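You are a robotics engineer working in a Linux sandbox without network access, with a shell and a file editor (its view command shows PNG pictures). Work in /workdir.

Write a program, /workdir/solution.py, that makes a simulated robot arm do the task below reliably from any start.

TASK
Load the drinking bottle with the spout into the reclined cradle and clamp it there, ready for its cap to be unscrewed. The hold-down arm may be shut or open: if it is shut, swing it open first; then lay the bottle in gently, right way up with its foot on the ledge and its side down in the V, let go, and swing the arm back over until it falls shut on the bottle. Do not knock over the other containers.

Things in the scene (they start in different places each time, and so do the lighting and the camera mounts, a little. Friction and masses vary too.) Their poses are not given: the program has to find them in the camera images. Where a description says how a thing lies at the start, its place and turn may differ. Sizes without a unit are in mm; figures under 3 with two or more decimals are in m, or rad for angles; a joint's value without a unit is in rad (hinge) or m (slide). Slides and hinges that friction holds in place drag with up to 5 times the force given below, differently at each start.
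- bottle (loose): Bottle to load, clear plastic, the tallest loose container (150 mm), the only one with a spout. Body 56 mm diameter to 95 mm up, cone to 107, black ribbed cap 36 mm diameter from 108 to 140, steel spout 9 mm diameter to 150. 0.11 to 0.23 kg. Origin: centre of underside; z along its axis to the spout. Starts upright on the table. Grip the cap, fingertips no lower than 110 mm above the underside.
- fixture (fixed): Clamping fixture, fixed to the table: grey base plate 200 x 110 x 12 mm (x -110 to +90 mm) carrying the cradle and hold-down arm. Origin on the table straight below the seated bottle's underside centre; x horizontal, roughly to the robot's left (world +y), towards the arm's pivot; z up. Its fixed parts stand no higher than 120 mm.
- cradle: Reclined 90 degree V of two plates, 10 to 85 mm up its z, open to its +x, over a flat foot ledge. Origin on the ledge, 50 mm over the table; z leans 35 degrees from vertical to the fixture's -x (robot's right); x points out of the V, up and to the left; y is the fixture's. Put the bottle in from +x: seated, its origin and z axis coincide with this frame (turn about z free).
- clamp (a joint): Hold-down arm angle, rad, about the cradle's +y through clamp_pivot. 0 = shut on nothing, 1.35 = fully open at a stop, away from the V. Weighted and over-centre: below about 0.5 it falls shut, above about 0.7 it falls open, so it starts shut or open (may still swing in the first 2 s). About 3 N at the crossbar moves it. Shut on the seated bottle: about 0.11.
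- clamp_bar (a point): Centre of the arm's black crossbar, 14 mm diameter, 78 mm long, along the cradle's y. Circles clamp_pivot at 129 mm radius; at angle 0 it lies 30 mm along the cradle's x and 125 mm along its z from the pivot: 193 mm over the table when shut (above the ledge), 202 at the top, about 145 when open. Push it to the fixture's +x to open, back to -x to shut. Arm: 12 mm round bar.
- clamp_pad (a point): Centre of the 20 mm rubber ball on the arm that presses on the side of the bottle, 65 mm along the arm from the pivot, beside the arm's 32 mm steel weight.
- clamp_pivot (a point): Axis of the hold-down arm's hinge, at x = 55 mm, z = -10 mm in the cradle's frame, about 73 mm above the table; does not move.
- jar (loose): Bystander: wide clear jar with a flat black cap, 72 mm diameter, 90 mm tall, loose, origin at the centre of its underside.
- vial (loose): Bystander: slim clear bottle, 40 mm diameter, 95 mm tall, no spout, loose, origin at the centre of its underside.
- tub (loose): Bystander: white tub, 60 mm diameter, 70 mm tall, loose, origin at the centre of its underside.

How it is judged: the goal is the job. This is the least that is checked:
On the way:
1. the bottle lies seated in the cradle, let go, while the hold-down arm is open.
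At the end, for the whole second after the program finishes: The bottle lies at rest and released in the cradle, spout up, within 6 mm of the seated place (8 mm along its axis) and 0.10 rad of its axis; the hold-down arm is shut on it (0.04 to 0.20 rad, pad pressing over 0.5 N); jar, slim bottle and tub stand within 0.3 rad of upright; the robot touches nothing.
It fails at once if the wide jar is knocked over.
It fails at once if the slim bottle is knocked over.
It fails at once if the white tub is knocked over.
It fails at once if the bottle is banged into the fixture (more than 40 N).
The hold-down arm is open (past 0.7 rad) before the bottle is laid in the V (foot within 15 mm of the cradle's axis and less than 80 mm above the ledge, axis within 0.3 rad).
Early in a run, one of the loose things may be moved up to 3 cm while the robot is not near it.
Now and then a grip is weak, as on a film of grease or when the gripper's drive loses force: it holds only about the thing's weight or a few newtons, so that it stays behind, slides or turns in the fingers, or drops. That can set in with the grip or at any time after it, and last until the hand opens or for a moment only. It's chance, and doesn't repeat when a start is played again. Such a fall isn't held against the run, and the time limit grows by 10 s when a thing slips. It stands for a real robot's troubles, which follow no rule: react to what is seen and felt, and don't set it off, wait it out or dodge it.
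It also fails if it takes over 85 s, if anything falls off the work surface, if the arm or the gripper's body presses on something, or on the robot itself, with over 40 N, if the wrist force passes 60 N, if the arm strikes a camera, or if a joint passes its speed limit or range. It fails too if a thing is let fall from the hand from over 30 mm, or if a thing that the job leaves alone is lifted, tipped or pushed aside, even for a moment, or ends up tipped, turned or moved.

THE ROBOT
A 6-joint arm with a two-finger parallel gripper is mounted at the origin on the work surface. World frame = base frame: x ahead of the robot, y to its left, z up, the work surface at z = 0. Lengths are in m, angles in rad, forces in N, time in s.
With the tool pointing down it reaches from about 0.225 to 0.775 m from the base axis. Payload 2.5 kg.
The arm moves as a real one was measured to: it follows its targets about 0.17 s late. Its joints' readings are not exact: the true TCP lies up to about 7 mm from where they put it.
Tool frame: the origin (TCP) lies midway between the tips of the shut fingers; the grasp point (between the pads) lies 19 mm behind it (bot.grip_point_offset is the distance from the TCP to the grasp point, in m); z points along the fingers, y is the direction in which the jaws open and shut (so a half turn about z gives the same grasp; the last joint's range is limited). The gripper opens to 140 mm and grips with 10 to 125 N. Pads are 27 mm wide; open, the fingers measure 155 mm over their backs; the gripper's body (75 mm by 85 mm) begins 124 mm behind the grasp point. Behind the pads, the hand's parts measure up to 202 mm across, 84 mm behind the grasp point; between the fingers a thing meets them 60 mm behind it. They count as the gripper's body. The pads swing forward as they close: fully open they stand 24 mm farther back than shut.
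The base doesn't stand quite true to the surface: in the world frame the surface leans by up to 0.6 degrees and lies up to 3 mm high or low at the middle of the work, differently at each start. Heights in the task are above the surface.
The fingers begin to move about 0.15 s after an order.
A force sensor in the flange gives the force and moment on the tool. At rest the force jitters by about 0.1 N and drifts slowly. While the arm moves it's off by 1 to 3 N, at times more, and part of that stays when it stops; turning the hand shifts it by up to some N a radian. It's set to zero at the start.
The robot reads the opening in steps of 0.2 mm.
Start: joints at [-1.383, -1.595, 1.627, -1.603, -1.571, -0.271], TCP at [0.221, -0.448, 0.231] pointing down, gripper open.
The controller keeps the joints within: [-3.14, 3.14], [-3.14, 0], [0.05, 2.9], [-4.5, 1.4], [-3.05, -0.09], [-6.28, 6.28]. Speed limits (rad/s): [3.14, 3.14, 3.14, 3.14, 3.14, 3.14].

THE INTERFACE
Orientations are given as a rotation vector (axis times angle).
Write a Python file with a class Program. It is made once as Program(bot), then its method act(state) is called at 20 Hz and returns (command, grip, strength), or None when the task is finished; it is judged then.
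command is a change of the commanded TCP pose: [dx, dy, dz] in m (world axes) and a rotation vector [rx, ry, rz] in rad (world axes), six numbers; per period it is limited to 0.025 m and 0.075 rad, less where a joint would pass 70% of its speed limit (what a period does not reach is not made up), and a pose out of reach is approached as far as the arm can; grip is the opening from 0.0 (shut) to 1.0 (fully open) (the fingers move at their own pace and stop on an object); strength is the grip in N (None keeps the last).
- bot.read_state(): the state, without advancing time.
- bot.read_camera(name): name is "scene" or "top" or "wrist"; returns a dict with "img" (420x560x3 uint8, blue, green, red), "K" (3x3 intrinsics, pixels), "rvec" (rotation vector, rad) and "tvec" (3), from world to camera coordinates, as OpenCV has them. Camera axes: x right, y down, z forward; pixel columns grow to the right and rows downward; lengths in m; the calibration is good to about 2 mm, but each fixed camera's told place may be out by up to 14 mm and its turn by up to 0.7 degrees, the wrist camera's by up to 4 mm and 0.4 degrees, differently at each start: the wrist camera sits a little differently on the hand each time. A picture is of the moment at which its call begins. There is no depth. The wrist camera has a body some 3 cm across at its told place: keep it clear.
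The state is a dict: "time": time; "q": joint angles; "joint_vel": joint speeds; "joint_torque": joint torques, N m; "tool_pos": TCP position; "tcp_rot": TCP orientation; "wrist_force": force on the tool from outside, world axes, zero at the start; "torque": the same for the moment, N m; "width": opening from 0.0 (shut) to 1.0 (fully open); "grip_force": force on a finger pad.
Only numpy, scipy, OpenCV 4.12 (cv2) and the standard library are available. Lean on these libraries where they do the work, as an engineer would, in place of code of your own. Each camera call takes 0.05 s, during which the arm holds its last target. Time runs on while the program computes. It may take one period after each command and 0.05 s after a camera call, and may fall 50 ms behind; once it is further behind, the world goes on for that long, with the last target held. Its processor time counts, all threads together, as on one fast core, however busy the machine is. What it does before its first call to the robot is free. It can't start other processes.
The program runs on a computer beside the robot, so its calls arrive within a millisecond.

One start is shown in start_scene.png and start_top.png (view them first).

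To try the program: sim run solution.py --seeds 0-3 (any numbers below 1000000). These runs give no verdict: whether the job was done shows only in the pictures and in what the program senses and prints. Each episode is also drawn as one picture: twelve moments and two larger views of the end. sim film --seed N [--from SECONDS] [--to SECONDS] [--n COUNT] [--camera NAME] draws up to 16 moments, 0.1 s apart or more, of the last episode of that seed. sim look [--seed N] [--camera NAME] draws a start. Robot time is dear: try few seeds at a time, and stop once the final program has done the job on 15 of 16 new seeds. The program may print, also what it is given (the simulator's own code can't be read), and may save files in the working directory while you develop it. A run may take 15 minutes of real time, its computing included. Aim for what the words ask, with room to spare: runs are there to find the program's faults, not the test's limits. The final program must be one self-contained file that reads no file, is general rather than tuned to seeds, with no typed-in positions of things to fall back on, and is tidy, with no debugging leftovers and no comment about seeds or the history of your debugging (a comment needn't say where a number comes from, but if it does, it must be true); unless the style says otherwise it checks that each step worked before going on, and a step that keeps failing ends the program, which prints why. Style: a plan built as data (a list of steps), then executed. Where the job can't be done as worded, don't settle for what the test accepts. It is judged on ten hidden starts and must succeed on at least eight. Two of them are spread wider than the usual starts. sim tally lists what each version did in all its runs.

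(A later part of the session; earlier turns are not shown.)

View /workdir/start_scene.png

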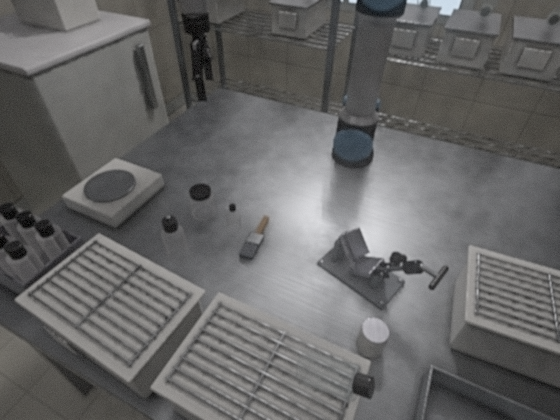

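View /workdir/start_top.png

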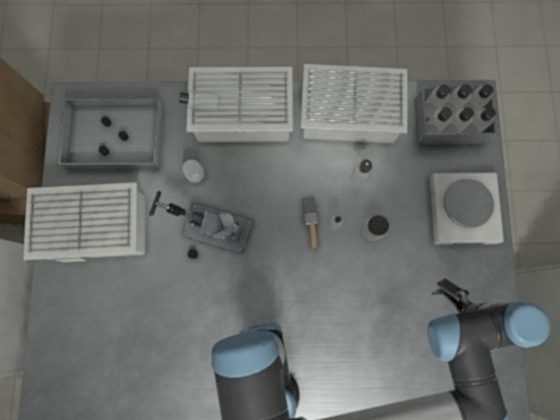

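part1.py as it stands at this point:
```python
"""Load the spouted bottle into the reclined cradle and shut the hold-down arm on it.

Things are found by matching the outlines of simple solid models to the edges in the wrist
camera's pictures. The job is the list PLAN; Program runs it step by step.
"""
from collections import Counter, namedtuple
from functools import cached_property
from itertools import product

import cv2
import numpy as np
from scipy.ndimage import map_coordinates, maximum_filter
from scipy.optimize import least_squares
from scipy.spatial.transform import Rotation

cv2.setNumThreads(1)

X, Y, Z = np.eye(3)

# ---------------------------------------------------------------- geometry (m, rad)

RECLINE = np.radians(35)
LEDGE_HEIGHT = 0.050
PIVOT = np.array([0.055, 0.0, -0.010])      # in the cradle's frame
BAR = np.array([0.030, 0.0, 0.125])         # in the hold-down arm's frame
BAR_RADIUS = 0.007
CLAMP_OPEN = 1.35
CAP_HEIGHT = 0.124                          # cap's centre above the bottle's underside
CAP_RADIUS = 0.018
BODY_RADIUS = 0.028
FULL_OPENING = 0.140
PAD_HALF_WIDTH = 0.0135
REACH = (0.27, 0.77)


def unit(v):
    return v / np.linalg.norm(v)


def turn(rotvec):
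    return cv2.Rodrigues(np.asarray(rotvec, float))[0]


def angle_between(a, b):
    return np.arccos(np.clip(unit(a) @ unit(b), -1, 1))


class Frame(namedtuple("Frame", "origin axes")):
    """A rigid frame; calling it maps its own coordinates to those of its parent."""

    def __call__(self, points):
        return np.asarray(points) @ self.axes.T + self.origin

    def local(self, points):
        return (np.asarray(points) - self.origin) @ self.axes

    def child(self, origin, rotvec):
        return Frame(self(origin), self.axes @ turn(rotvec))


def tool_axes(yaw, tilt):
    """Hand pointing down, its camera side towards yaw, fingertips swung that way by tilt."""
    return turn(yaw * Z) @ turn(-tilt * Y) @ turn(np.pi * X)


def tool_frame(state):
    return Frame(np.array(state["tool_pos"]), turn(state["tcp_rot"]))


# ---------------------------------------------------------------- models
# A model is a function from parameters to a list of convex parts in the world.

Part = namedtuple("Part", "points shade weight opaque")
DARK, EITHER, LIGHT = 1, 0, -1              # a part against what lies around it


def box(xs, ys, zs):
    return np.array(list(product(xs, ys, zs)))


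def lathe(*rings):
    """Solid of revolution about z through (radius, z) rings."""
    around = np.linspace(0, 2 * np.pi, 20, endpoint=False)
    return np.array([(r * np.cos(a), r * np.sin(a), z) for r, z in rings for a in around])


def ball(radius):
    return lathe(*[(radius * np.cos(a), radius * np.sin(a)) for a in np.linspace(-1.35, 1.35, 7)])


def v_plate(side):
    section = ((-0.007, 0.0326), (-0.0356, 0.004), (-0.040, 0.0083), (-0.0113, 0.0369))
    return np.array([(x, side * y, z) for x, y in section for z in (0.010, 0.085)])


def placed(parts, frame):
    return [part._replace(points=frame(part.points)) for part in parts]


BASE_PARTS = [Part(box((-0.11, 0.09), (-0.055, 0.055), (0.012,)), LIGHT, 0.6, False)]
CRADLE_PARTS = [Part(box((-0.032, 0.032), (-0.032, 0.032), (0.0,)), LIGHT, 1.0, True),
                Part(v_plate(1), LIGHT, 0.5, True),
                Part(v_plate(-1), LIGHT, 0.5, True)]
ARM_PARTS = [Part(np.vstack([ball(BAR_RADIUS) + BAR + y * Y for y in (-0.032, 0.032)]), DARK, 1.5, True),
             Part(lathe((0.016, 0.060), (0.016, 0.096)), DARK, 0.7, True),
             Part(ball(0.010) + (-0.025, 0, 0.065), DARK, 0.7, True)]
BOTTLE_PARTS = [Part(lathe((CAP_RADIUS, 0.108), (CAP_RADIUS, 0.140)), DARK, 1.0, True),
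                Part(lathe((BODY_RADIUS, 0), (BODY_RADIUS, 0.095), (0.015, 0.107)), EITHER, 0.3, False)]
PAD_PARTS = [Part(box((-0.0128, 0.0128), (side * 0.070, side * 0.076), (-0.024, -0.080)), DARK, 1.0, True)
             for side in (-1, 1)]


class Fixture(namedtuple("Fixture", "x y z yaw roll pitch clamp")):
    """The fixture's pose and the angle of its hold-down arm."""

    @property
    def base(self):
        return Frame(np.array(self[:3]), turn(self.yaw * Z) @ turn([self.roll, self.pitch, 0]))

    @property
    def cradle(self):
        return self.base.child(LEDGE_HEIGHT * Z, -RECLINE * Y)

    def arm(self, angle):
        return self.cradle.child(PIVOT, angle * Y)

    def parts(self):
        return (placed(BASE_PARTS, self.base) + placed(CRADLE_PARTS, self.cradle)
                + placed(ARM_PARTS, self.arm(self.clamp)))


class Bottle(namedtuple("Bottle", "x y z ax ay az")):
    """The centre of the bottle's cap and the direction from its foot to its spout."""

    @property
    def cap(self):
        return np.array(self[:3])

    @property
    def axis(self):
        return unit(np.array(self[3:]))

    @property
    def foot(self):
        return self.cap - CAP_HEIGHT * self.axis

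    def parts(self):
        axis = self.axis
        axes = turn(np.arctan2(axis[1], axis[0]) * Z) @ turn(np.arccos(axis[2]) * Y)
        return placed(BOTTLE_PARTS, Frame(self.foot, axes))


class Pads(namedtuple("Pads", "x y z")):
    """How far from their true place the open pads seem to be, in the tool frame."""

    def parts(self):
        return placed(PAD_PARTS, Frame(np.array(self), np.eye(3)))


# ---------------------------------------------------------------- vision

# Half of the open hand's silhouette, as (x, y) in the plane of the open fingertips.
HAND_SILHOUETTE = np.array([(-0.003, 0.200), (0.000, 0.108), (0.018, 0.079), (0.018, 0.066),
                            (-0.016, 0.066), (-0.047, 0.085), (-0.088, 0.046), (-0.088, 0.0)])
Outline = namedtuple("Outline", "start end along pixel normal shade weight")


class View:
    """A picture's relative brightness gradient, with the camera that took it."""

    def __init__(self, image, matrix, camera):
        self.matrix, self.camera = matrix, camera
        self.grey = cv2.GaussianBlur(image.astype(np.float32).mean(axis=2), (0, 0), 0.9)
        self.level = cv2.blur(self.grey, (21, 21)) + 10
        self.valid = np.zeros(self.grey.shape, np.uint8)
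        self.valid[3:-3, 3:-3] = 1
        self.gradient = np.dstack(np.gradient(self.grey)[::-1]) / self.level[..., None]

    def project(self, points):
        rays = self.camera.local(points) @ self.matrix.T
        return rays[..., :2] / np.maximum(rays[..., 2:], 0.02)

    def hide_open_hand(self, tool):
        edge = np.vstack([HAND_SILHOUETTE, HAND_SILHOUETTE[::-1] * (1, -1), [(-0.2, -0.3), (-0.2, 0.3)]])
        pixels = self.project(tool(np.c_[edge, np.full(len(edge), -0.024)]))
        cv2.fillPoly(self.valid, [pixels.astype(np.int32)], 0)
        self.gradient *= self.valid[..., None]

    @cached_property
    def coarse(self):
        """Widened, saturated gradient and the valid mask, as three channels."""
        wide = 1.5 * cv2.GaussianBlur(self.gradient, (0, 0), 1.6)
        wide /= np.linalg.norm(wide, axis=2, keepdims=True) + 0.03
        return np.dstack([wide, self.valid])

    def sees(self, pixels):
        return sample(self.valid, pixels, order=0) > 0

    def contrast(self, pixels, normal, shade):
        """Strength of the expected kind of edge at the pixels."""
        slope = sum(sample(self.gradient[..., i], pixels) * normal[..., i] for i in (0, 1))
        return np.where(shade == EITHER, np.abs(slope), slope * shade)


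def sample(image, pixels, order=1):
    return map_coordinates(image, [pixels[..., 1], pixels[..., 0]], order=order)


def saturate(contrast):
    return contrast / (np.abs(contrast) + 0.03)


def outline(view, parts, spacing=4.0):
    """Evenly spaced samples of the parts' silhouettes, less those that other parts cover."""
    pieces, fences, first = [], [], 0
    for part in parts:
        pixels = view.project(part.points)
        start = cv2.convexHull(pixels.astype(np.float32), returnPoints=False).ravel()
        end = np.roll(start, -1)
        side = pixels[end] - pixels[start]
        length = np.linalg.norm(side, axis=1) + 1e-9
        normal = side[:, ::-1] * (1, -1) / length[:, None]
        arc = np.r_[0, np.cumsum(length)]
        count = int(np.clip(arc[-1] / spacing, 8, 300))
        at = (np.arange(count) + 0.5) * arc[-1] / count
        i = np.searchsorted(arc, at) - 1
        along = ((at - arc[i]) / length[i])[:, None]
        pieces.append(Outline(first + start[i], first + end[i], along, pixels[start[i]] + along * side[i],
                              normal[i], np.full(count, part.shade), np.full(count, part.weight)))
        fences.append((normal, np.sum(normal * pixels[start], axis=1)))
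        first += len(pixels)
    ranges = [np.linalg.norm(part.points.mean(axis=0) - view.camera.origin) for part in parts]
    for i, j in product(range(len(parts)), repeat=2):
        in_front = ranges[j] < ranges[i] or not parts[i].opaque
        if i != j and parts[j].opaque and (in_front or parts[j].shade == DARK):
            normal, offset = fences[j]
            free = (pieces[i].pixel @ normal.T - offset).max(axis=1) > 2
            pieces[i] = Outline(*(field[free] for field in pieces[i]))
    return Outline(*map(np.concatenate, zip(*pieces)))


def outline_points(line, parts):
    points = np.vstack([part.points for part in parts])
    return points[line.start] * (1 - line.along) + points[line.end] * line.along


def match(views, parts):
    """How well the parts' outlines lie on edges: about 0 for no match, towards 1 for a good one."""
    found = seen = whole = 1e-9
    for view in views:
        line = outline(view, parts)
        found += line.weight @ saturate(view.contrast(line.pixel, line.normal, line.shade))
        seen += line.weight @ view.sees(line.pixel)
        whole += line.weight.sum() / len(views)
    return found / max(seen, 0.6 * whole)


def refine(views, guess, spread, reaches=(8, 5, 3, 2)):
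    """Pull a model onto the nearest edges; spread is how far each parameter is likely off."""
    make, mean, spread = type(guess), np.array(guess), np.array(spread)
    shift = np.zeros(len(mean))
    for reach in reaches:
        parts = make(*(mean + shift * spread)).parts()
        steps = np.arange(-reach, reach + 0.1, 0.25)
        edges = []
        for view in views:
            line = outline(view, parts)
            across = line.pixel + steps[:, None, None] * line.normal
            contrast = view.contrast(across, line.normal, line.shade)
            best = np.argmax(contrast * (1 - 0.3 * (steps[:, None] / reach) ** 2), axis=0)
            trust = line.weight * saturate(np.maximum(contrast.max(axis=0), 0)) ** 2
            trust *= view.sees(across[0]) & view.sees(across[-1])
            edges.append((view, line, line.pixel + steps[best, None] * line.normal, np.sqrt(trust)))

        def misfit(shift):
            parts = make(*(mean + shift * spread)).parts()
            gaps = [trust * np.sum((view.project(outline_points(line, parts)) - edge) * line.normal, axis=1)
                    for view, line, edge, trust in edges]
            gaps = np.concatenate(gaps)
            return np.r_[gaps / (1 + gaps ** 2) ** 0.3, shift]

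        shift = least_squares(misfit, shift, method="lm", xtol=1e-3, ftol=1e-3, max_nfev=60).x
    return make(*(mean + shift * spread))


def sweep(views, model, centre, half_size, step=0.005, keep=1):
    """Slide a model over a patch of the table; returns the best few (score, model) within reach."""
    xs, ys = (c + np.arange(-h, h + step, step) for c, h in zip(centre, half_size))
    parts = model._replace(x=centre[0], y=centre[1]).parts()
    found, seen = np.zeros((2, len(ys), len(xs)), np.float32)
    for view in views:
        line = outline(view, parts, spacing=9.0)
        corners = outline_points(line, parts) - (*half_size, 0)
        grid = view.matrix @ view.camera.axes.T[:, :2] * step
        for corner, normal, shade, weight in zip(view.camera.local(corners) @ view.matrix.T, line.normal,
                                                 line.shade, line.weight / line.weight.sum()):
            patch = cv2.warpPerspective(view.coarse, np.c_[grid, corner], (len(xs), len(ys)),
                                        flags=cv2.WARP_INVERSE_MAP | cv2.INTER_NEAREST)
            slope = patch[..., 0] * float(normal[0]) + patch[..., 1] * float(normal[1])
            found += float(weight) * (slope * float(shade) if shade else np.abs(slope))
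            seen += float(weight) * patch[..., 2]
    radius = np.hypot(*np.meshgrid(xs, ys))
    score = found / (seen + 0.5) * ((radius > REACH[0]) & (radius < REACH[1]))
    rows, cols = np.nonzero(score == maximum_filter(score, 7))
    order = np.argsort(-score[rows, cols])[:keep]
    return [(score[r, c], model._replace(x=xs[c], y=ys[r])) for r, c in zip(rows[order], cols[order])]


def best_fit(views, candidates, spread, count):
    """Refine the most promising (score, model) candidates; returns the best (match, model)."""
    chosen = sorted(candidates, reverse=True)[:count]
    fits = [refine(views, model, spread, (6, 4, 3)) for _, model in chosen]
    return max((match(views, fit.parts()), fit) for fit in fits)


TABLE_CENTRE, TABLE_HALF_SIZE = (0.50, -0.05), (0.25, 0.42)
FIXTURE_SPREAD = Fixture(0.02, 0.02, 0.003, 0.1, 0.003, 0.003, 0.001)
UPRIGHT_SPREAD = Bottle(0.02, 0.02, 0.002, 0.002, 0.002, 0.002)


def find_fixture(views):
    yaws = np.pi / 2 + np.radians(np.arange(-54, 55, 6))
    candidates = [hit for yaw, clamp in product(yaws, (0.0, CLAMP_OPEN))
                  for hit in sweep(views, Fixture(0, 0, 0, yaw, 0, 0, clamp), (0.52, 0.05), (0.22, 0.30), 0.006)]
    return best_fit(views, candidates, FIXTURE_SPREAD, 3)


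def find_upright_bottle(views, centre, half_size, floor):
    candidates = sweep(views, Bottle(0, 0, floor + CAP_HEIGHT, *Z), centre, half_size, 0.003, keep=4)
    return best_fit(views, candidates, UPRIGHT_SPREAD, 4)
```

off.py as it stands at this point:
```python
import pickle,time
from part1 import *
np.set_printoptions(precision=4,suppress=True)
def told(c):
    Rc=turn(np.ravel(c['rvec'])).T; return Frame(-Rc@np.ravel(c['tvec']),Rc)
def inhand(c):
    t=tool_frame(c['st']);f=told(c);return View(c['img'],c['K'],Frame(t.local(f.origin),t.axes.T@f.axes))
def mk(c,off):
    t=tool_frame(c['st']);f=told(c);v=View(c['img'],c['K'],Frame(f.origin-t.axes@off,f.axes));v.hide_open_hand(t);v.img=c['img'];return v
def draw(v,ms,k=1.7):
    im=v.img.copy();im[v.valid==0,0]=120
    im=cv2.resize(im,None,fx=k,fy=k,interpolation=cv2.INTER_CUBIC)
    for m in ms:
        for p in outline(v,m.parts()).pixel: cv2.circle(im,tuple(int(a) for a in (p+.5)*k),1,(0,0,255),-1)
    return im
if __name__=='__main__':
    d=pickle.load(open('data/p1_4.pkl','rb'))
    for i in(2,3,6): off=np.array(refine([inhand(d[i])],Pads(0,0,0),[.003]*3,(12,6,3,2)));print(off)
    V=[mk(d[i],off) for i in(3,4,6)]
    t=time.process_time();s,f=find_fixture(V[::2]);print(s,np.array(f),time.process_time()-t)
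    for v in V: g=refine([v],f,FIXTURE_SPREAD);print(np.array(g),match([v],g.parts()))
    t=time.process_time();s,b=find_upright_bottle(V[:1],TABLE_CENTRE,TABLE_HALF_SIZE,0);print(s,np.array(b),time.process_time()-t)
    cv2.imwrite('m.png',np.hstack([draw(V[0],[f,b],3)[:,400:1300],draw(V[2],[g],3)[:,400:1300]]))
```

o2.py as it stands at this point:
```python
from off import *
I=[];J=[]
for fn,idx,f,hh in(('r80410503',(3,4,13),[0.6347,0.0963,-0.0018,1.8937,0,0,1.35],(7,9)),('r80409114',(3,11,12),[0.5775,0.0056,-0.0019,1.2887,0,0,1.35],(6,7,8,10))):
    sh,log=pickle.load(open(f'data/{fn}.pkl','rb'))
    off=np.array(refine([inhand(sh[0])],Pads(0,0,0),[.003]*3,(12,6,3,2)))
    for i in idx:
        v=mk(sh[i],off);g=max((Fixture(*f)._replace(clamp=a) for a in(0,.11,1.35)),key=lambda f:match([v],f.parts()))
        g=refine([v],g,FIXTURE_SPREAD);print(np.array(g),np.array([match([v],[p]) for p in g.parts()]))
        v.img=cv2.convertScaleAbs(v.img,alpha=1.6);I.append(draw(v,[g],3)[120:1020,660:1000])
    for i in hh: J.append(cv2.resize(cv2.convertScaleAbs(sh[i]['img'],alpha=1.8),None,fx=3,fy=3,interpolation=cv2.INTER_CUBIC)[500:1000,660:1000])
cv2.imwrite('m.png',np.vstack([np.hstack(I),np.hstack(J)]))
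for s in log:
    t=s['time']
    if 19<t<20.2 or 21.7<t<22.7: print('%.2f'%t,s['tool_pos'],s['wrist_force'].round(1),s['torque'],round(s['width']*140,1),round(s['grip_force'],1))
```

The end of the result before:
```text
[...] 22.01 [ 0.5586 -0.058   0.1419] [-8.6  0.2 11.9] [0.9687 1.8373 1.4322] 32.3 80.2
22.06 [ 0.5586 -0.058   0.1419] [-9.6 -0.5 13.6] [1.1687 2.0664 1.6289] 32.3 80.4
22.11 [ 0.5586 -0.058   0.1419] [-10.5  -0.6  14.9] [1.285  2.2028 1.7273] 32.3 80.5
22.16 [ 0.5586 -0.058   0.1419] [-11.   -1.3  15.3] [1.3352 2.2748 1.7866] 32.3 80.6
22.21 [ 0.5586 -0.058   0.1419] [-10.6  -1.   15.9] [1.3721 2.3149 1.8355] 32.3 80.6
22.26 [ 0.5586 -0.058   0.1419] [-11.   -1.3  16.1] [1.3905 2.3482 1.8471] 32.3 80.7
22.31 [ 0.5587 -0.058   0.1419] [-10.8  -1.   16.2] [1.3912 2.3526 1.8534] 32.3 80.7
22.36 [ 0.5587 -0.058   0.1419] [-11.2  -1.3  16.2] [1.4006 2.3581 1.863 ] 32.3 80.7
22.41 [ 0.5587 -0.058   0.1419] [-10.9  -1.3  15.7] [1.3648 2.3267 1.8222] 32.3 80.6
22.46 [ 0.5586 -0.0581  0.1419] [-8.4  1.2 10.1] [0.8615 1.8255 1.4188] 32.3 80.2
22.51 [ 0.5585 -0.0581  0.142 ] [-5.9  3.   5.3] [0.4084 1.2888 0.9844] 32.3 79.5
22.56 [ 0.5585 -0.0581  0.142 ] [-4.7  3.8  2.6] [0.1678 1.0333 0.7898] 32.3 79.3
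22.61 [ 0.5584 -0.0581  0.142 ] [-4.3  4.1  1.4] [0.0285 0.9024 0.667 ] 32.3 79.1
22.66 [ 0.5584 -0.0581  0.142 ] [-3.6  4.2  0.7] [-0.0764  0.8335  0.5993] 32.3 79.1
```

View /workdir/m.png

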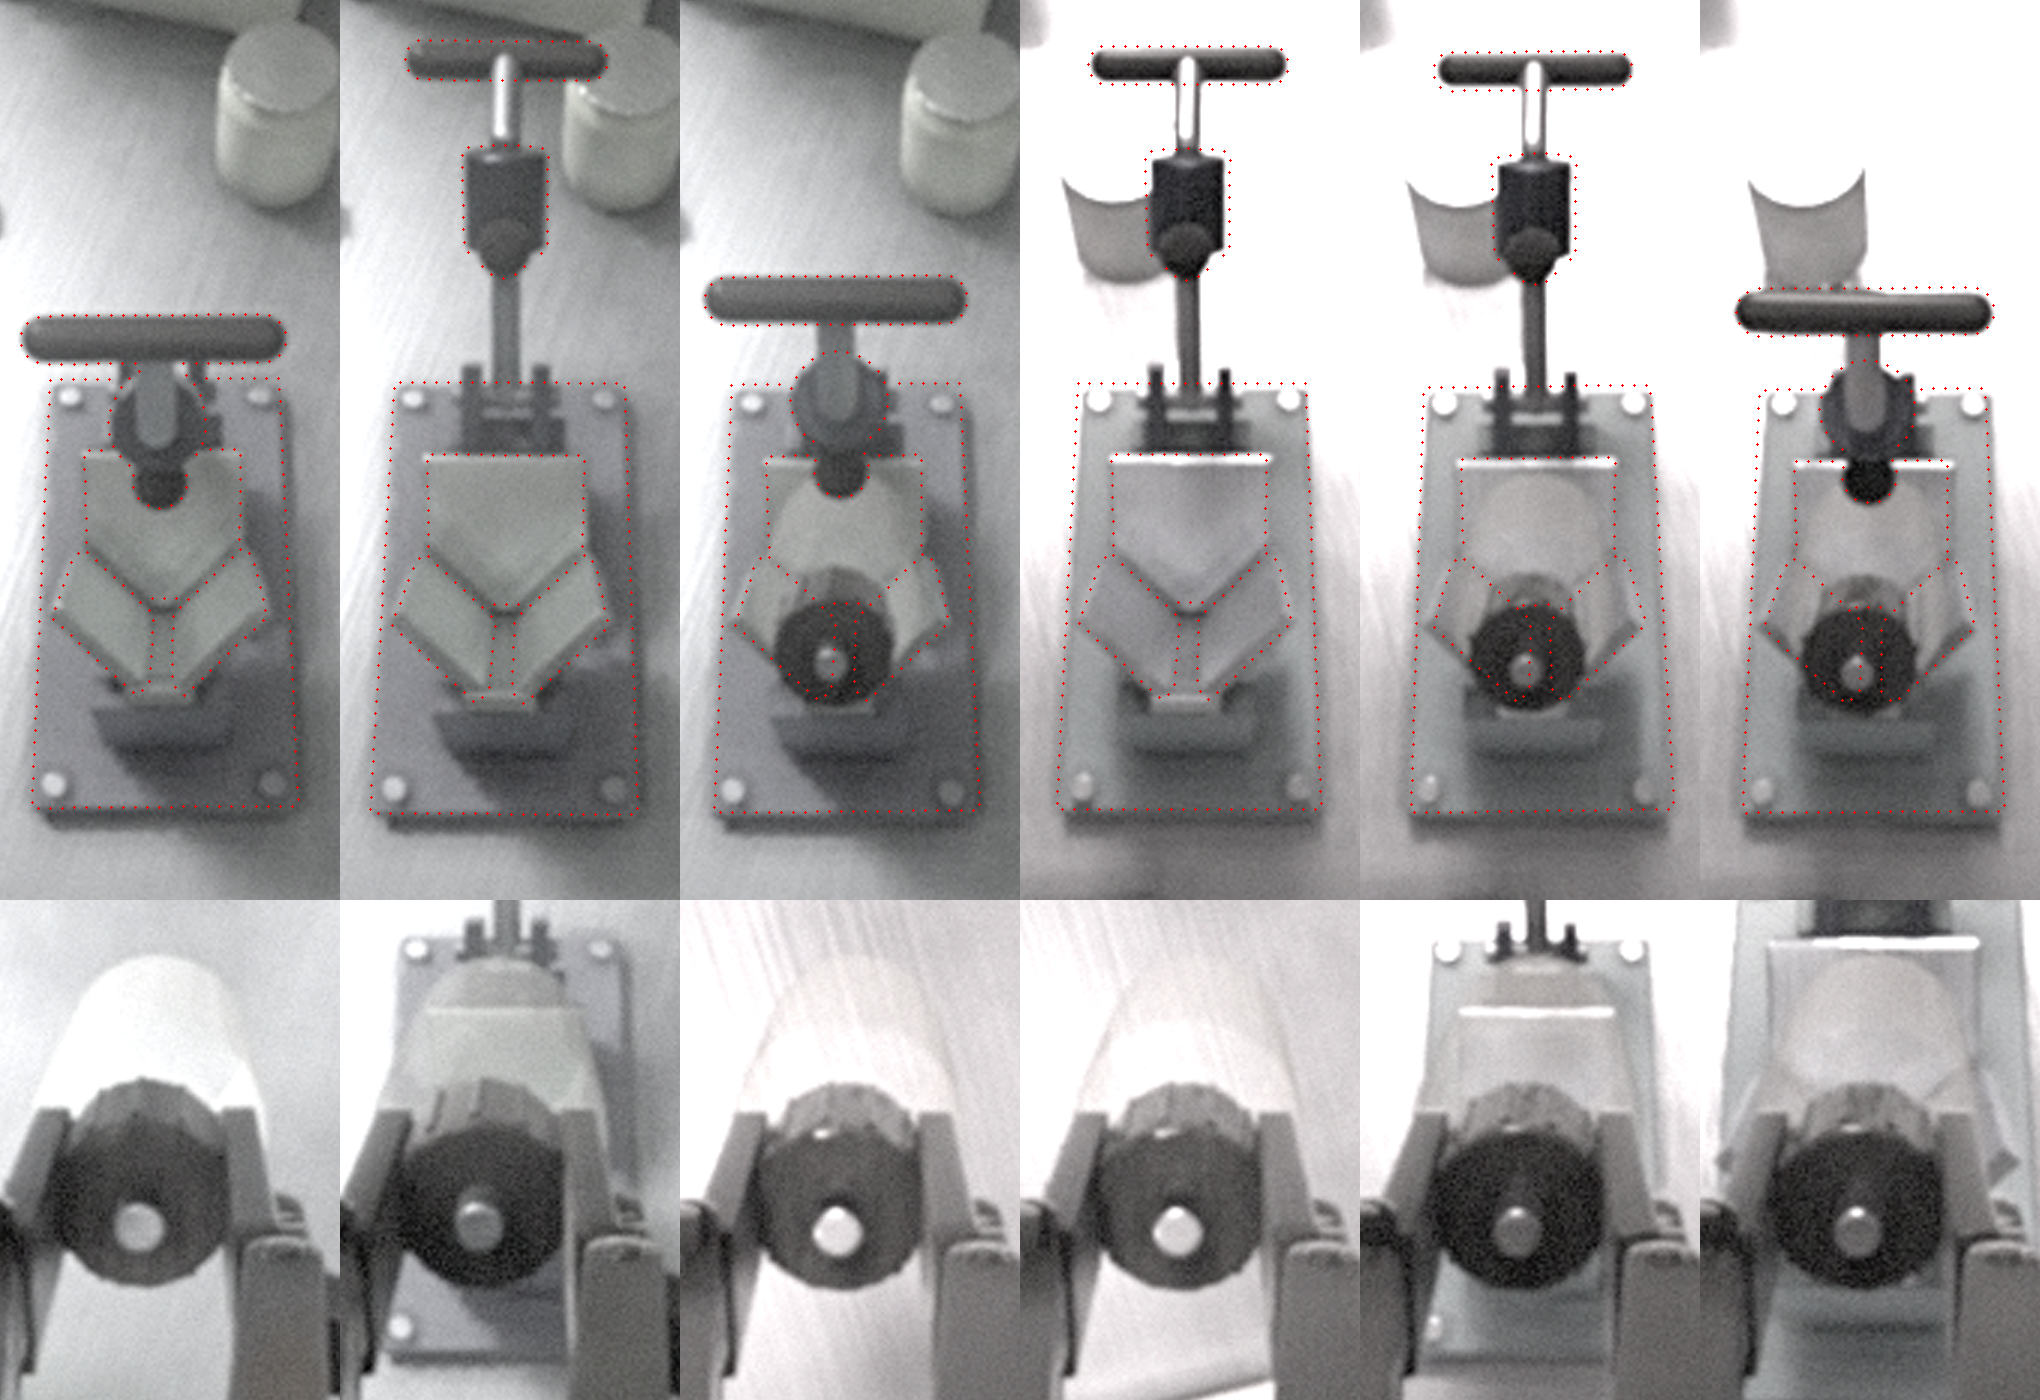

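```bash
cd /workdir; cat > ik.py <<'E'
from off import *
def fk(q,L):
    T=np.diag([-1.,-1,1,1])
    for t,d,a,al in zip(q,(.1625,0,0,.1333,.0997,.0996+L),(0,-.425,-.3922,0,0,0),(np.pi/2,0,0,np.pi/2,-np.pi/2,0)):
        c,s,ca,sa=np.cos(t),np.sin(t),np.cos(al),np.sin(al)
        T=T@np.array([[c,-s*ca,s*sa,a*c],[s,c*ca,-c*sa,a*s],[0,sa,ca,d],[0,0,0,1]])
    return T
sh,log=pickle.load(open('data/r80410503.pkl','rb'))
r=least_squares(lambda L:np.concatenate([fk(s['q'],L[0])[:3,3]-s['tool_pos'] for s in log[::30]]),[.25]);L=r.x[0];print(L,abs(r.fun).max(),np.min([s['q'] for s in log],0),np.max([s['q'] for s in log],0))
def ik(p,yaw,tilt):
    A=tool_axes(yaw,tilt)
    r=least_squares(lambda q:np.r_[fk(q,L)[:3,3]-p,(fk(q,L)[:3,:3]-A).ravel()],[-.3,-1.4,1.4,-1.5,-1.5,-.3-yaw]);return round(r.x[2],2),round(np.linalg.norm(r.fun[:3])*1e3)
for x,y,yaw in product((.40,.62,.66,.69),(-.05,.15),(-30,20,32)):
    f=Fixture(x,y,0,np.radians(90+yaw),0,0,0)
    print(x,y,yaw,*[np.array(ik(*a)) for a in ((f.cradle((.03,0,.215)),f.yaw,RECLINE),(f.cradle((.025,0,.165)),f.yaw,RECLINE),(f.cradle((0,0,.115)),f.yaw,RECLINE),(f.cradle((.025,0,.165)),f.yaw,.3),(f.base((.19,0,.26)),f.yaw,-.48))])
print(ik((.6,-.45,.26),1.57,0),ik((.62,-.46,.26),1.57,0))
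E
python3 ik.py; for s in 11 12 13 14 15 16 17 18 19 20 21 22; do sim look --seed $s --camera top; done > l.txt; python3 -c "
import cv2,numpy as np
I=[cv2.imread(l.split()[1])[40:330] for l in open('l.txt')]
cv2.imwrite('m.png',np.vstack([np.hstack(I[i:i+3]) for i in range(0,12,3)]))"
```

View /workdir/m.png

```text
0.24392359361579516 0.000804904511838539 [-1.3833 -1.6275  0.6732 -1.8768 -2.0525 -2.8676] [ 0.4747 -0.9001  1.6442 -0.9012 -1.1223 -0.2713]
0.4 -0.05 -30 [1.85 0.  ] [1.98 0.  ] [2.11 0.  ] [1.97 0.  ] [1.19 0.  ]
0.4 -0.05 20 [1.3 0. ] [1.47 0.  ] [1.6 0. ] [1.65 0.  ] [1.86 0.  ]
0.4 -0.05 32 [1.18 0.  ] [1.36 0.  ] [1.5 0. ] [1.58 0.  ] [2. 0.]
0.4 0.15 -30 [2.09 0.  ] [2.21 0.  ] [2.35 0.  ] [2.1 0. ] [0.7 0. ]
0.4 0.15 20 [1.56 0.  ] [1.7 0. ] [1.83 0.  ] [1.78 0.  ] [1.45 0.  ]
0.4 0.15 32 [1.42 0.  ] [1.57 0.  ] [1.7 0. ] [1.7 0. ] [1.62 0.  ]
0.62 -0.05 -30 [1.53 0.  ] [1.64 0.  ] [1.74 0.  ] [1.55 0.  ] [-0. 28.]
0.62 -0.05 20 [0.32 0.  ] [0.68 0.  ] [0.88 0.  ] [1. 0.] [1.47 0.  ]
0.62 -0.05 32 [ 0. 28.] [0.31 0.  ] [0.62 0.  ] [0.86 0.  ] [1.69 0.  ]
0.62 0.15 -30 [1.78 0.  ] [1.86 0.  ] [1.96 0.  ] [1.67 0.  ] [  0. 100.]
0.62 0.15 20 [0.83 0.  ] [1.02 0.  ] [1.16 0.  ] [1.16 0.  ] [1.03 0.  ]
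0.62 0.15 32 [0.45 0.  ] [0.75 0.  ] [0.93 0.  ] [1.01 0.  ] [1.31 0.  ]
0.66 -0.05 -30 [1.44 0.  ] [1.54 0.  ] [1.65 0.  ] [1.44 0.  ] [ 0. 59.]
0.66 -0.05 20 [ 0. 20.] [0.38 0.  ] [0.66 0.  ] [0.82 0.  ] [1.37 0.  ]
0.66 -0.05 32 [ 0. 59.] [-0. 23.] [0.22 0.  ] [0.64 0.  ] [1.6 0. ]
0.66 0.15 -30 [1.7 0. ] [1.77 0.  ] [1.86 0.  ] [1.57 0.  ] [  0. 129.]
0.66 0.15 20 [0.6 0. ] [0.83 0.  ] [0.99 0.  ] [0.99 0.  ] [0.9 0. ]
0.66 0.15 32 [-0. 13.] [0.46 0.  ] [0.7 0. ] [0.82 0.  ] [1.21 0.  ]
0.69 -0.05 -30 [1.37 0.  ] [1.47 0.  ] [1.57 0.  ] [1.36 0.  ] [ 0. 83.]
0.69 -0.05 20 [ 0. 43.] [0. 9.] [0.43 0.  ] [0.65 0.  ] [1.28 0.  ]
0.69 -0.05 32 [-0. 82.] [-0. 47.] [ 0. 20.] [0.39 0.  ] [1.53 0.  ]
0.69 0.15 -30 [1.62 0.  ] [1.69 0.  ] [1.78 0.  ] [1.48 0.  ] [ -0. 151.]
0.69 0.15 20 [0.33 0.  ] [0.65 0.  ] [0.84 0.  ] [0.85 0.  ] [0.79 0.  ]
0.69 0.15 32 [-0. 38.] [0. 5.] [0.47 0.  ] [0.64 0.  ] [1.14 0.  ]
(np.float64(0.64), 0) (np.float64(0.47), 0)
```

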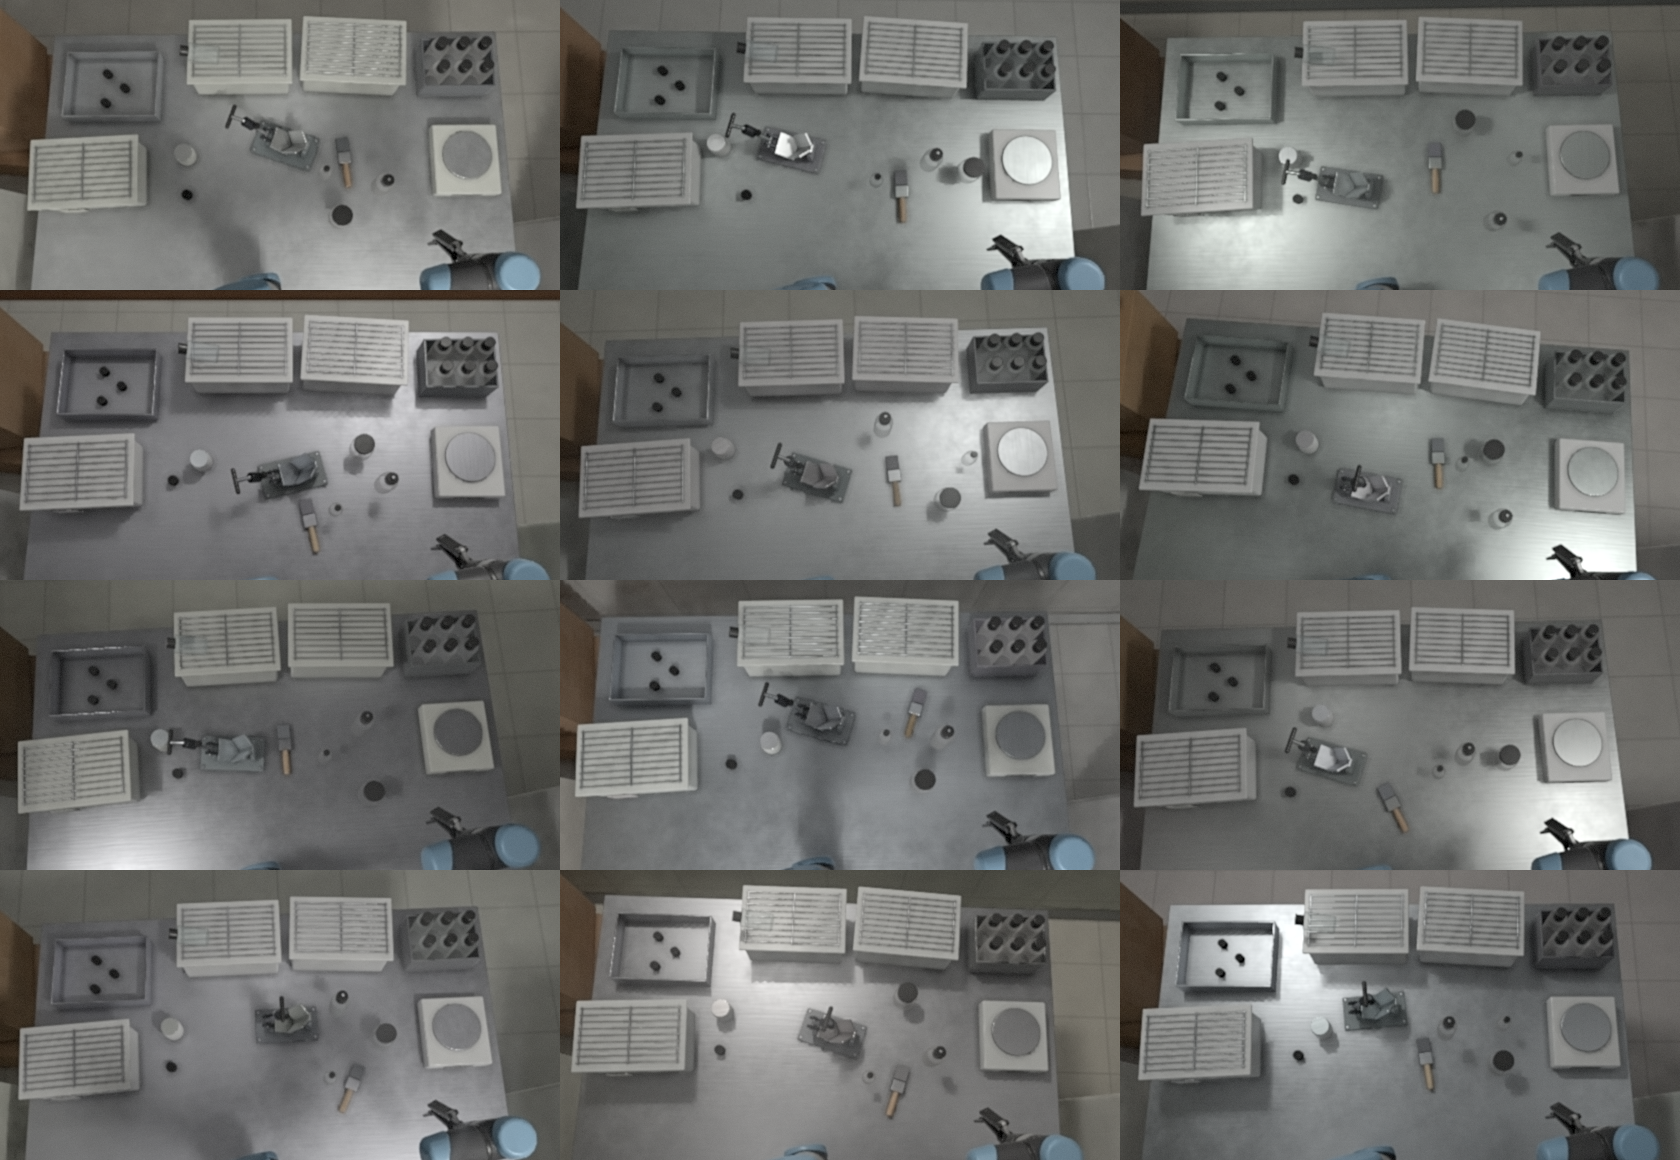

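```bash
cd /workdir; python3 - <<'E'
s=open('part1.py').read()
def rep(a,b):
    global s
    assert s.count(a)==1,a
    s=s.replace(a,b)
rep("CAP_RADIUS = 0.018\n","")
rep("REACH = (0.27, 0.77)","REACH = (0.27, 0.79)                        # things are sought this far from the base axis")
a=s.index("BASE_PARTS =");b=s.index("ARM_PARTS =")
s=s[:a]+'''BASE_PARTS = [Part(box((-0.11, 0.09), (-0.055, 0.055), (0.012,)), EITHER, 0.4, False),
              *(Part(lathe((0.005, 0.015)) + (x, y, 0), LIGHT, 0.5, False)
                for x, y in product((-0.10, 0.08), (-0.045, 0.045)))]
LEDGE_PARTS = [Part(box((-0.032, 0.032), (-0.032, 0.032), (0.0,)), EITHER, 1.0, True)]
V_PARTS = [Part(v_plate(side), EITHER, 0.4, True) for side in (-1, 1)]
'''+s[b:]
rep("Part(lathe((CAP_RADIUS, 0.108), (CAP_RADIUS, 0.140)), DARK, 1.0, True),","Part(lathe((0.0176, 0.108), (0.0176, 0.140)), DARK, 1.0, True),\n                Part(lathe((0.0045, 0.144), (0.0045, 0.149)), LIGHT, 0.6, True),")
rep("EITHER, 0.3, False)]\nPAD","EITHER, 0.4, False)]\nPAD")
rep('''        return (placed(BASE_PARTS, self.base) + placed(CRADLE_PARTS, self.cradle)
                + placed(ARM_PARTS, self.arm(self.clamp)))
''','''        return (placed(BASE_PARTS, self.base) + placed(LEDGE_PARTS + self.v_parts, self.cradle)
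                + placed(ARM_PARTS, self.arm(self.clamp)))


class LoadedFixture(Fixture):
    """The fixture with a bottle covering the edges of its V."""

    v_parts = [part._replace(weight=0.0) for part in V_PARTS]
''')
rep('''hold-down arm."""

    @property''','''hold-down arm."""

    v_parts = V_PARTS

    @property''')
rep('''    def parts(self):
        axis = self.axis
        axes = turn(np.arctan2(axis[1], axis[0]) * Z) @ turn(np.arccos(axis[2]) * Y)
        return placed(BOTTLE_PARTS, Frame(self.foot, axes))
''','''    @property
    def lean(self):
        return angle_between(self.axis, Z)

    def parts(self):
        axes = turn(np.arctan2(self.ay, self.ax) * Z) @ turn(self.lean * Y)
        return placed(BOTTLE_PARTS, Frame(self.foot, axes))


class Blob(namedtuple("Blob", "x y z")):
    """Stand-in for the cap while the way it points is unknown."""

    def parts(self):
        return [Part(ball(0.020) + self, DARK, 1.0, True)]


class Hold(namedtuple("Hold", "x z angle")):
    """The bottle in the hand: its cap's centre in the tool frame and its angle to the fingers."""

    @classmethod
    def planned(cls, angle):
        """The hold that keeps the pads' lowest corner on the cap."""
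        rise, depth = 0.008 * np.sin(angle), 0.009 + 0.003 * np.sin(angle)
        return cls(rise * np.sin(angle), rise * np.cos(angle) - depth, angle)

    def pose(self, cap, yaw, lean):
        """The hand's pose that has the cap at a point, the foot swung towards yaw by lean."""
        tilt = lean - self.angle
        return Pose(cap - tool_axes(yaw, tilt) @ (self.x, 0, self.z), yaw, tilt)

    def parts(self):
        return Bottle(self.x, 0, self.z, -np.sin(self.angle), 0, -np.cos(self.angle)).parts()
''')
rep('''def tool_frame(state):
    return Frame(np.array(state["tool_pos"]), turn(state["tcp_rot"]))
''','''class Pose(namedtuple("Pose", "position yaw tilt")):
    """A pose of the hand with its jaws level."""

    @property
    def frame(self):
        return Frame(self.position, tool_axes(self.yaw, self.tilt))

    def shifted(self, offset):
        return self._replace(position=self.position + offset)

    def backed_off(self, distance):
        return self._replace(position=self.frame(-distance * Z))

    def raised_to(self, height):
        return self.shifted(max(height - self.position[2], 0) * Z)

    @property
    def reachable(self):
        """Whether the elbow of the arm (UR5e link lengths) is still clearly bent at this pose."""
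        wrist = self.frame(-0.3435 * Z)
        pan = np.arctan2(wrist[1], wrist[0]) - np.arcsin(min(0.1333 / np.hypot(*wrist[:2]), 1))
        across = turn(pan * Z) @ Y
        forearm_end = wrist - 0.1333 * across - 0.0997 * unit(np.cross(self.frame.axes[:, 2], across))
        return np.linalg.norm(forearm_end - 0.1625 * Z) < 0.802

    def within_reach(self):
        """The pose, drawn towards the base as far as it takes to reach it."""
        inward = -unit(self.position * (1, 1, 0))
        return first((self.shifted(d * inward) for d in np.arange(0, 0.3, 0.005)), lambda pose: pose.reachable)
''')
rep('''class Frame(''','''def first(options, good):
    """The first good option, or else the last."""
    for option in options:
        if good(option):
            break
    return option


class Frame(''')
s=s.replace("pieces, fences, first = [], [], 0","pieces, fences, done = [], [], 0").replace("first + start[i], first + end[i]","done + start[i], done + end[i]").replace("first += len","done += len")
a=s.index("# Half of the open");b=s.index("Outline = ")
s=s[:a]+'''def silhouette(half, z):
    """What the hand hides from the wrist camera, as a polygon in the plane of the fingertips."""
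    edge = [*half, *((x, -y) for x, y in reversed(half)), (-0.2, -0.3), (-0.2, 0.3)]
    return np.c_[edge, np.full(len(edge), z)]


OPEN_HAND = silhouette([(-0.003, 0.200), (0.000, 0.108), (0.018, 0.079), (0.018, 0.066),
                        (-0.016, 0.066), (-0.047, 0.085), (-0.088, 0.046)], -0.024)
HOLDING_HAND = silhouette([(-0.020, 0.200), (0.000, 0.040), (0.017, 0.027), (0.017, 0.014), (-0.090, 0.014)], 0.0)
'''+s[b:]
rep('''    def hide_open_hand(self, tool):
        edge = np.vstack([HAND_SILHOUETTE, HAND_SILHOUETTE[::-1] * (1, -1), [(-0.2, -0.3), (-0.2, 0.3)]])
        pixels = self.project(tool(np.c_[edge, np.full(len(edge), -0.024)]))
        cv2.fillPoly(self.valid, [pixels.astype(np.int32)], 0)
''','''    def hide(self, polygon):
        cv2.fillPoly(self.valid, [self.project(polygon).astype(np.int32)], 0)
''')
rep('''        self.grey = cv2.GaussianBlur(image.astype(np.float32).mean(axis=2), (0, 0), 0.9)
        self.level = cv2.blur(self.grey, (21, 21)) + 10
        self.valid = np.zeros(self.grey.shape, np.uint8)
        self.valid[3:-3, 3:-3] = 1
        self.gradient = np.dstack(np.gradient(self.grey)[::-1]) / self.level[..., None]
''','''        grey = cv2.GaussianBlur(image.astype(np.float32).mean(axis=2), (0, 0), 0.9)
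        level = cv2.blur(grey, (21, 21)) + 10
        self.gradient = np.dstack(np.gradient(grey)[::-1]) / level[..., None]
        self.valid = np.ones(grey.shape, np.uint8)
''')
rep("(in_front or parts[j].shade == DARK)","(in_front or parts[i].shade == parts[j].shade == DARK)")
s=s[:s.index("TABLE_CENTRE,")]+'''WORK_AREA = ((0.50, -0.05), (0.27, 0.45))   # centre and half size of the open part of the table
FIXTURE_SPREAD = Fixture(0.02, 0.02, 0.003, 0.1, 0.003, 0.003, 0.001)
UPRIGHT_SPREAD = Bottle(0.02, 0.02, 0.002, 0.002, 0.002, 0.002)
FREE_SPREAD = Bottle(0.01, 0.01, 0.01, 0.2, 0.2, 0.2)
DIRECTIONS = [turn(azimuth * Z) @ turn(lean * Y) @ Z
              for lean in np.radians(np.arange(0, 127, 18))
              for azimuth in np.linspace(0, 2 * np.pi, 1 + int(23 * np.sin(lean)), endpoint=False)]


def find_fixture(views):
    yaws = np.pi / 2 + np.radians(np.arange(-50, 51, 5))
    candidates = [hit for yaw, clamp in product(yaws, (0.0, CLAMP_OPEN))
                  for hit in sweep(views, Fixture(0, 0, 0, yaw, 0, 0, clamp), *WORK_AREA, step=0.006)]
    return best_fit(views, candidates, FIXTURE_SPREAD, 3)


def refit_fixture(view, fixture):
    """Fit a fixture whose place is about known, but not the angle of its arm."""
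    trials = [fixture._replace(clamp=angle) for angle in np.linspace(0, CLAMP_OPEN, 55)]
    guess = max(trials, key=lambda trial: match([view], placed(ARM_PARTS, trial.arm(trial.clamp))))
    if guess.clamp > CLAMP_OPEN - 0.08:
        return refine([view], trials[-1], FIXTURE_SPREAD, (6, 4, 3, 2))
    return refine([view], guess, FIXTURE_SPREAD._replace(clamp=0.05), (6, 4, 3, 2))


def find_upright_bottle(views, area, fixture):
    candidates = sweep(views, Bottle(0, 0, fixture.z + CAP_HEIGHT, *Z), *area, step=0.003, keep=3)
    return best_fit(views, candidates, UPRIGHT_SPREAD, 3)


def find_caps(views, area, fixture, count):
    """The likeliest distinct places of a cap-sized dark thing, other than the arm's weight."""
    hits = [hit for z in np.arange(0.020, 0.19, 0.008)
            for hit in sweep(views, Blob(0, 0, fixture.z + z), *area, step=0.004, keep=count + 2)]
    taken = [fixture.arm(fixture.clamp)((-0.005, 0, 0.075))]
    for _, blob in sorted(hits, reverse=True):
        if np.linalg.norm(np.array(taken) - blob, axis=1).min() > 0.035:
            taken.append(blob)
    return taken[1:count + 1]


def fit_bottle_to_cap(views, cap, fixture):
    """Try the body in every direction from a cap that keeps it above the table."""
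    trials = [Bottle(*cap, *axis) for axis in DIRECTIONS]
    trials = [b for b in trials if b.foot[2] - BODY_RADIUS * np.sin(b.lean) > fixture.z - 0.02]
    return best_fit(views, [(match(views, b.parts()), b) for b in trials], FREE_SPREAD, 5)


def find_hold(view, planned):
    """The bottle between the fingers, which may have slid or sagged from the planned hold."""
    trials = [Hold(planned.x, planned.z + slide, planned.angle - sag)
              for slide, sag in product(np.arange(-0.004, 0.025, 0.004), np.arange(-0.2, 0.85, 0.1))]
    return best_fit([view], [(match([view], h.parts()), h) for h in trials], Hold(0.001, 0.005, 0.1), 3)
'''
open('part1.py','w').write(s)
o=open('off.py').read().replace("v.hide_open_hand(t)","v.hide(t(OPEN_HAND))").replace("def told","def tool_frame(s): return Frame(np.array(s['tool_pos']),turn(s['tcp_rot']))\ndef told")
open('off.py','w').write(o[:o.index("if __name__")])
E
cat > o3.py <<'E'
from off import *
for fn,hh,ins in(('r80410503',range(7,12),(3,4,12,13)),('r80409114',range(6,11),(3,11,12))):
    sh,log=pickle.load(open(f'data/{fn}.pkl','rb'))
    for i in (0,1,2,3): print(np.array(refine([inhand(sh[i])],Pads(0,0,0),[.003]*3,(12,6,3,2))))
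    off=np.array(refine([inhand(c) for c in sh[:3]],Pads(0,0,0),[.003]*3,(12,6,3,2)))
    V=[mk(c,off) for c in sh[1:3]];t=time.process_time();s,f=find_fixture(V);print(s,np.array(f),time.process_time()-t)
    for i in ins:
        v=mk(sh[i],off);g=refit_fixture(v,LoadedFixture(*f) if i>10 else f);print(i,match([v],g.parts()),np.array(g))
    for i in hh:
        v=inhand(sh[i]);v.camera=v.camera._replace(origin=v.camera.origin-off);v.hide(HOLDING_HAND)
        t=time.process_time();s,h=find_hold(v,Hold.planned(0));print('hold',s,np.array(h),time.process_time()-t, np.array(refine([v],Hold.planned(0),Hold(.001,.002,.03),(4,3,2))))
    t=time.process_time();C=find_caps(V,WORK_AREA,f,5);print(time.process_time()-t)
    for c in C: t=time.process_time();s,b=fit_bottle_to_cap(V,c,f);print(match(V,c.parts()),s,np.array(b),time.process_time()-t)
E
python3 o3.py
```

```text
[-0.0008 -0.0027 -0.0015]
[-0.0009 -0.0023 -0.0021]
[-0.001  -0.0024 -0.0019]
[-0.0009 -0.0026 -0.0014]
0.5680614329993431 [ 0.635   0.0954 -0.003   1.88    0.0025  0.0035  0.0003] 1.067928001
3 0.6417359539995534 [ 0.6345  0.0965 -0.0028  1.8947  0.002   0.0037  0.0065]
4 0.5412309824887684 [ 0.6348  0.096  -0.0012  1.8942  0.0018  0.0046  1.35  ]
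12 0.5274630156110222 [ 0.6348  0.0968 -0.0023  1.897   0.0027  0.0045  1.35  ]
13 0.6753424314161159 [ 0.6347  0.097  -0.0026  1.8964  0.0018  0.0043  0.1211]
hold 0.6266409636022746 [ 0.    -0.009  0.   ] 0.06436710000000012 [ 0.    -0.009  0.   ]
hold 0.5153672493840857 [ 0.0001 -0.0108 -0.0091] 0.05581192299999982 [ 0.    -0.009  0.   ]
hold 0.6155296232846239 [ 0.    -0.009  0.   ] 0.05482358200000004 [ 0.    -0.009  0.   ]
hold 0.6258190521759156 [-0.0009 -0.0063  0.0141] 0.051593619999999785 [-0.0004 -0.0076  0.009 ]
hold 0.6226603222959521 [-0.0008 -0.0051  0.0467] 0.05162126000000011 [ 0.0001 -0.0071  0.0358]
0.10786375299999973
0.8066850687955376 0.6292185179120989 [ 0.4767 -0.3373  0.1138  0.1219  0.2267  0.9616] 0.15667152100000026
0.8277405621431878 0.46732606310835606 [ 0.4773 -0.3419  0.0784 -0.0305  0.8931 -0.3946] 0.12357587500000022
0.525530901001077 0.6036797436557351 [ 0.4772 -0.3313  0.1503  0.0949  0.1695  0.9719] 0.18209926899999962
0.6836485513254419 0.4843917874902769 [ 0.4662  0.2436  0.0153  0.0549 -0.9659 -0.0881] 0.11863396100000001
0.6929500425794638 0.522193907104419 [ 0.4756 -0.3491  0.0287 -0.044   0.839  -0.5387] 0.10764732299999968
[-0.0019  0.0007 -0.0003]
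[-0.0022  0.0006 -0.0001]
[-0.0023  0.0005  0.0001]
[-0.0026  0.0005  0.0002]
0.6476404088167094 [ 0.5794  0.0044 -0.0021  1.2876 -0.0008  0.0003  1.35  ] 1.0331757449999999
3 0.6849285601923101 [ 0.578   0.0046 -0.0005  1.2882 -0.0032  0.002   1.3501]
11 0.7233991494830543 [ 0.5782  0.0049 -0.0012  1.29   -0.0025  0.0032  1.3501]
12 0.6843266337608487 [ 0.578   0.0046 -0.0016  1.286  -0.0039  0.0014  0.1075]
hold 0.6004956455271746 [-0.0014 -0.0059  0.0357] 0.05496056200000066 [ 0.    -0.009  0.   ]
hold 0.5942653797017379 [-0.0014 -0.0061  0.0314] 0.05465186200000005 [ 0.    -0.009  0.   ]
hold 0.6157332009538331 [ 0.    -0.009  0.   ] 0.05252823100000015 [ 0.    -0.009  0.   ]
hold 0.6454338154037363 [-0.0013 -0.0063  0.0231] 0.052341740000000136 [ 0.    -0.009  0.   ]
hold 0.6431943784235228 [-0.0014 -0.0057  0.0675] 0.05441683200000025 [ 0.    -0.009  0.   ]
0.09520134300000027
0.7297647791289866 0.7208361437311074 [ 0.6668 -0.3089  0.1021 -0.2042  0.2263  0.9187] 0.14014145799999955
0.4587375432050798 0.5463951964136512 [ 0.6453 -0.3071  0.153  -0.0984  0.2908  0.9411] 0.13712486599999973
0.6319987126681031 0.4981853904049715 [ 0.5011  0.2735  0.0112  0.7943 -0.5604 -0.2092] 0.11090820500000032
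0.4873689993110931 0.43065612023268 [ 0.5007  0.2556  0.0444  0.7854 -0.5688 -0.2223] 0.1310800409999997
0.7770199485404286 0.5437425350748283 [ 0.6818 -0.3103  0.0648  0.3011  0.9479 -0.0664] 0.1053895709999999
```

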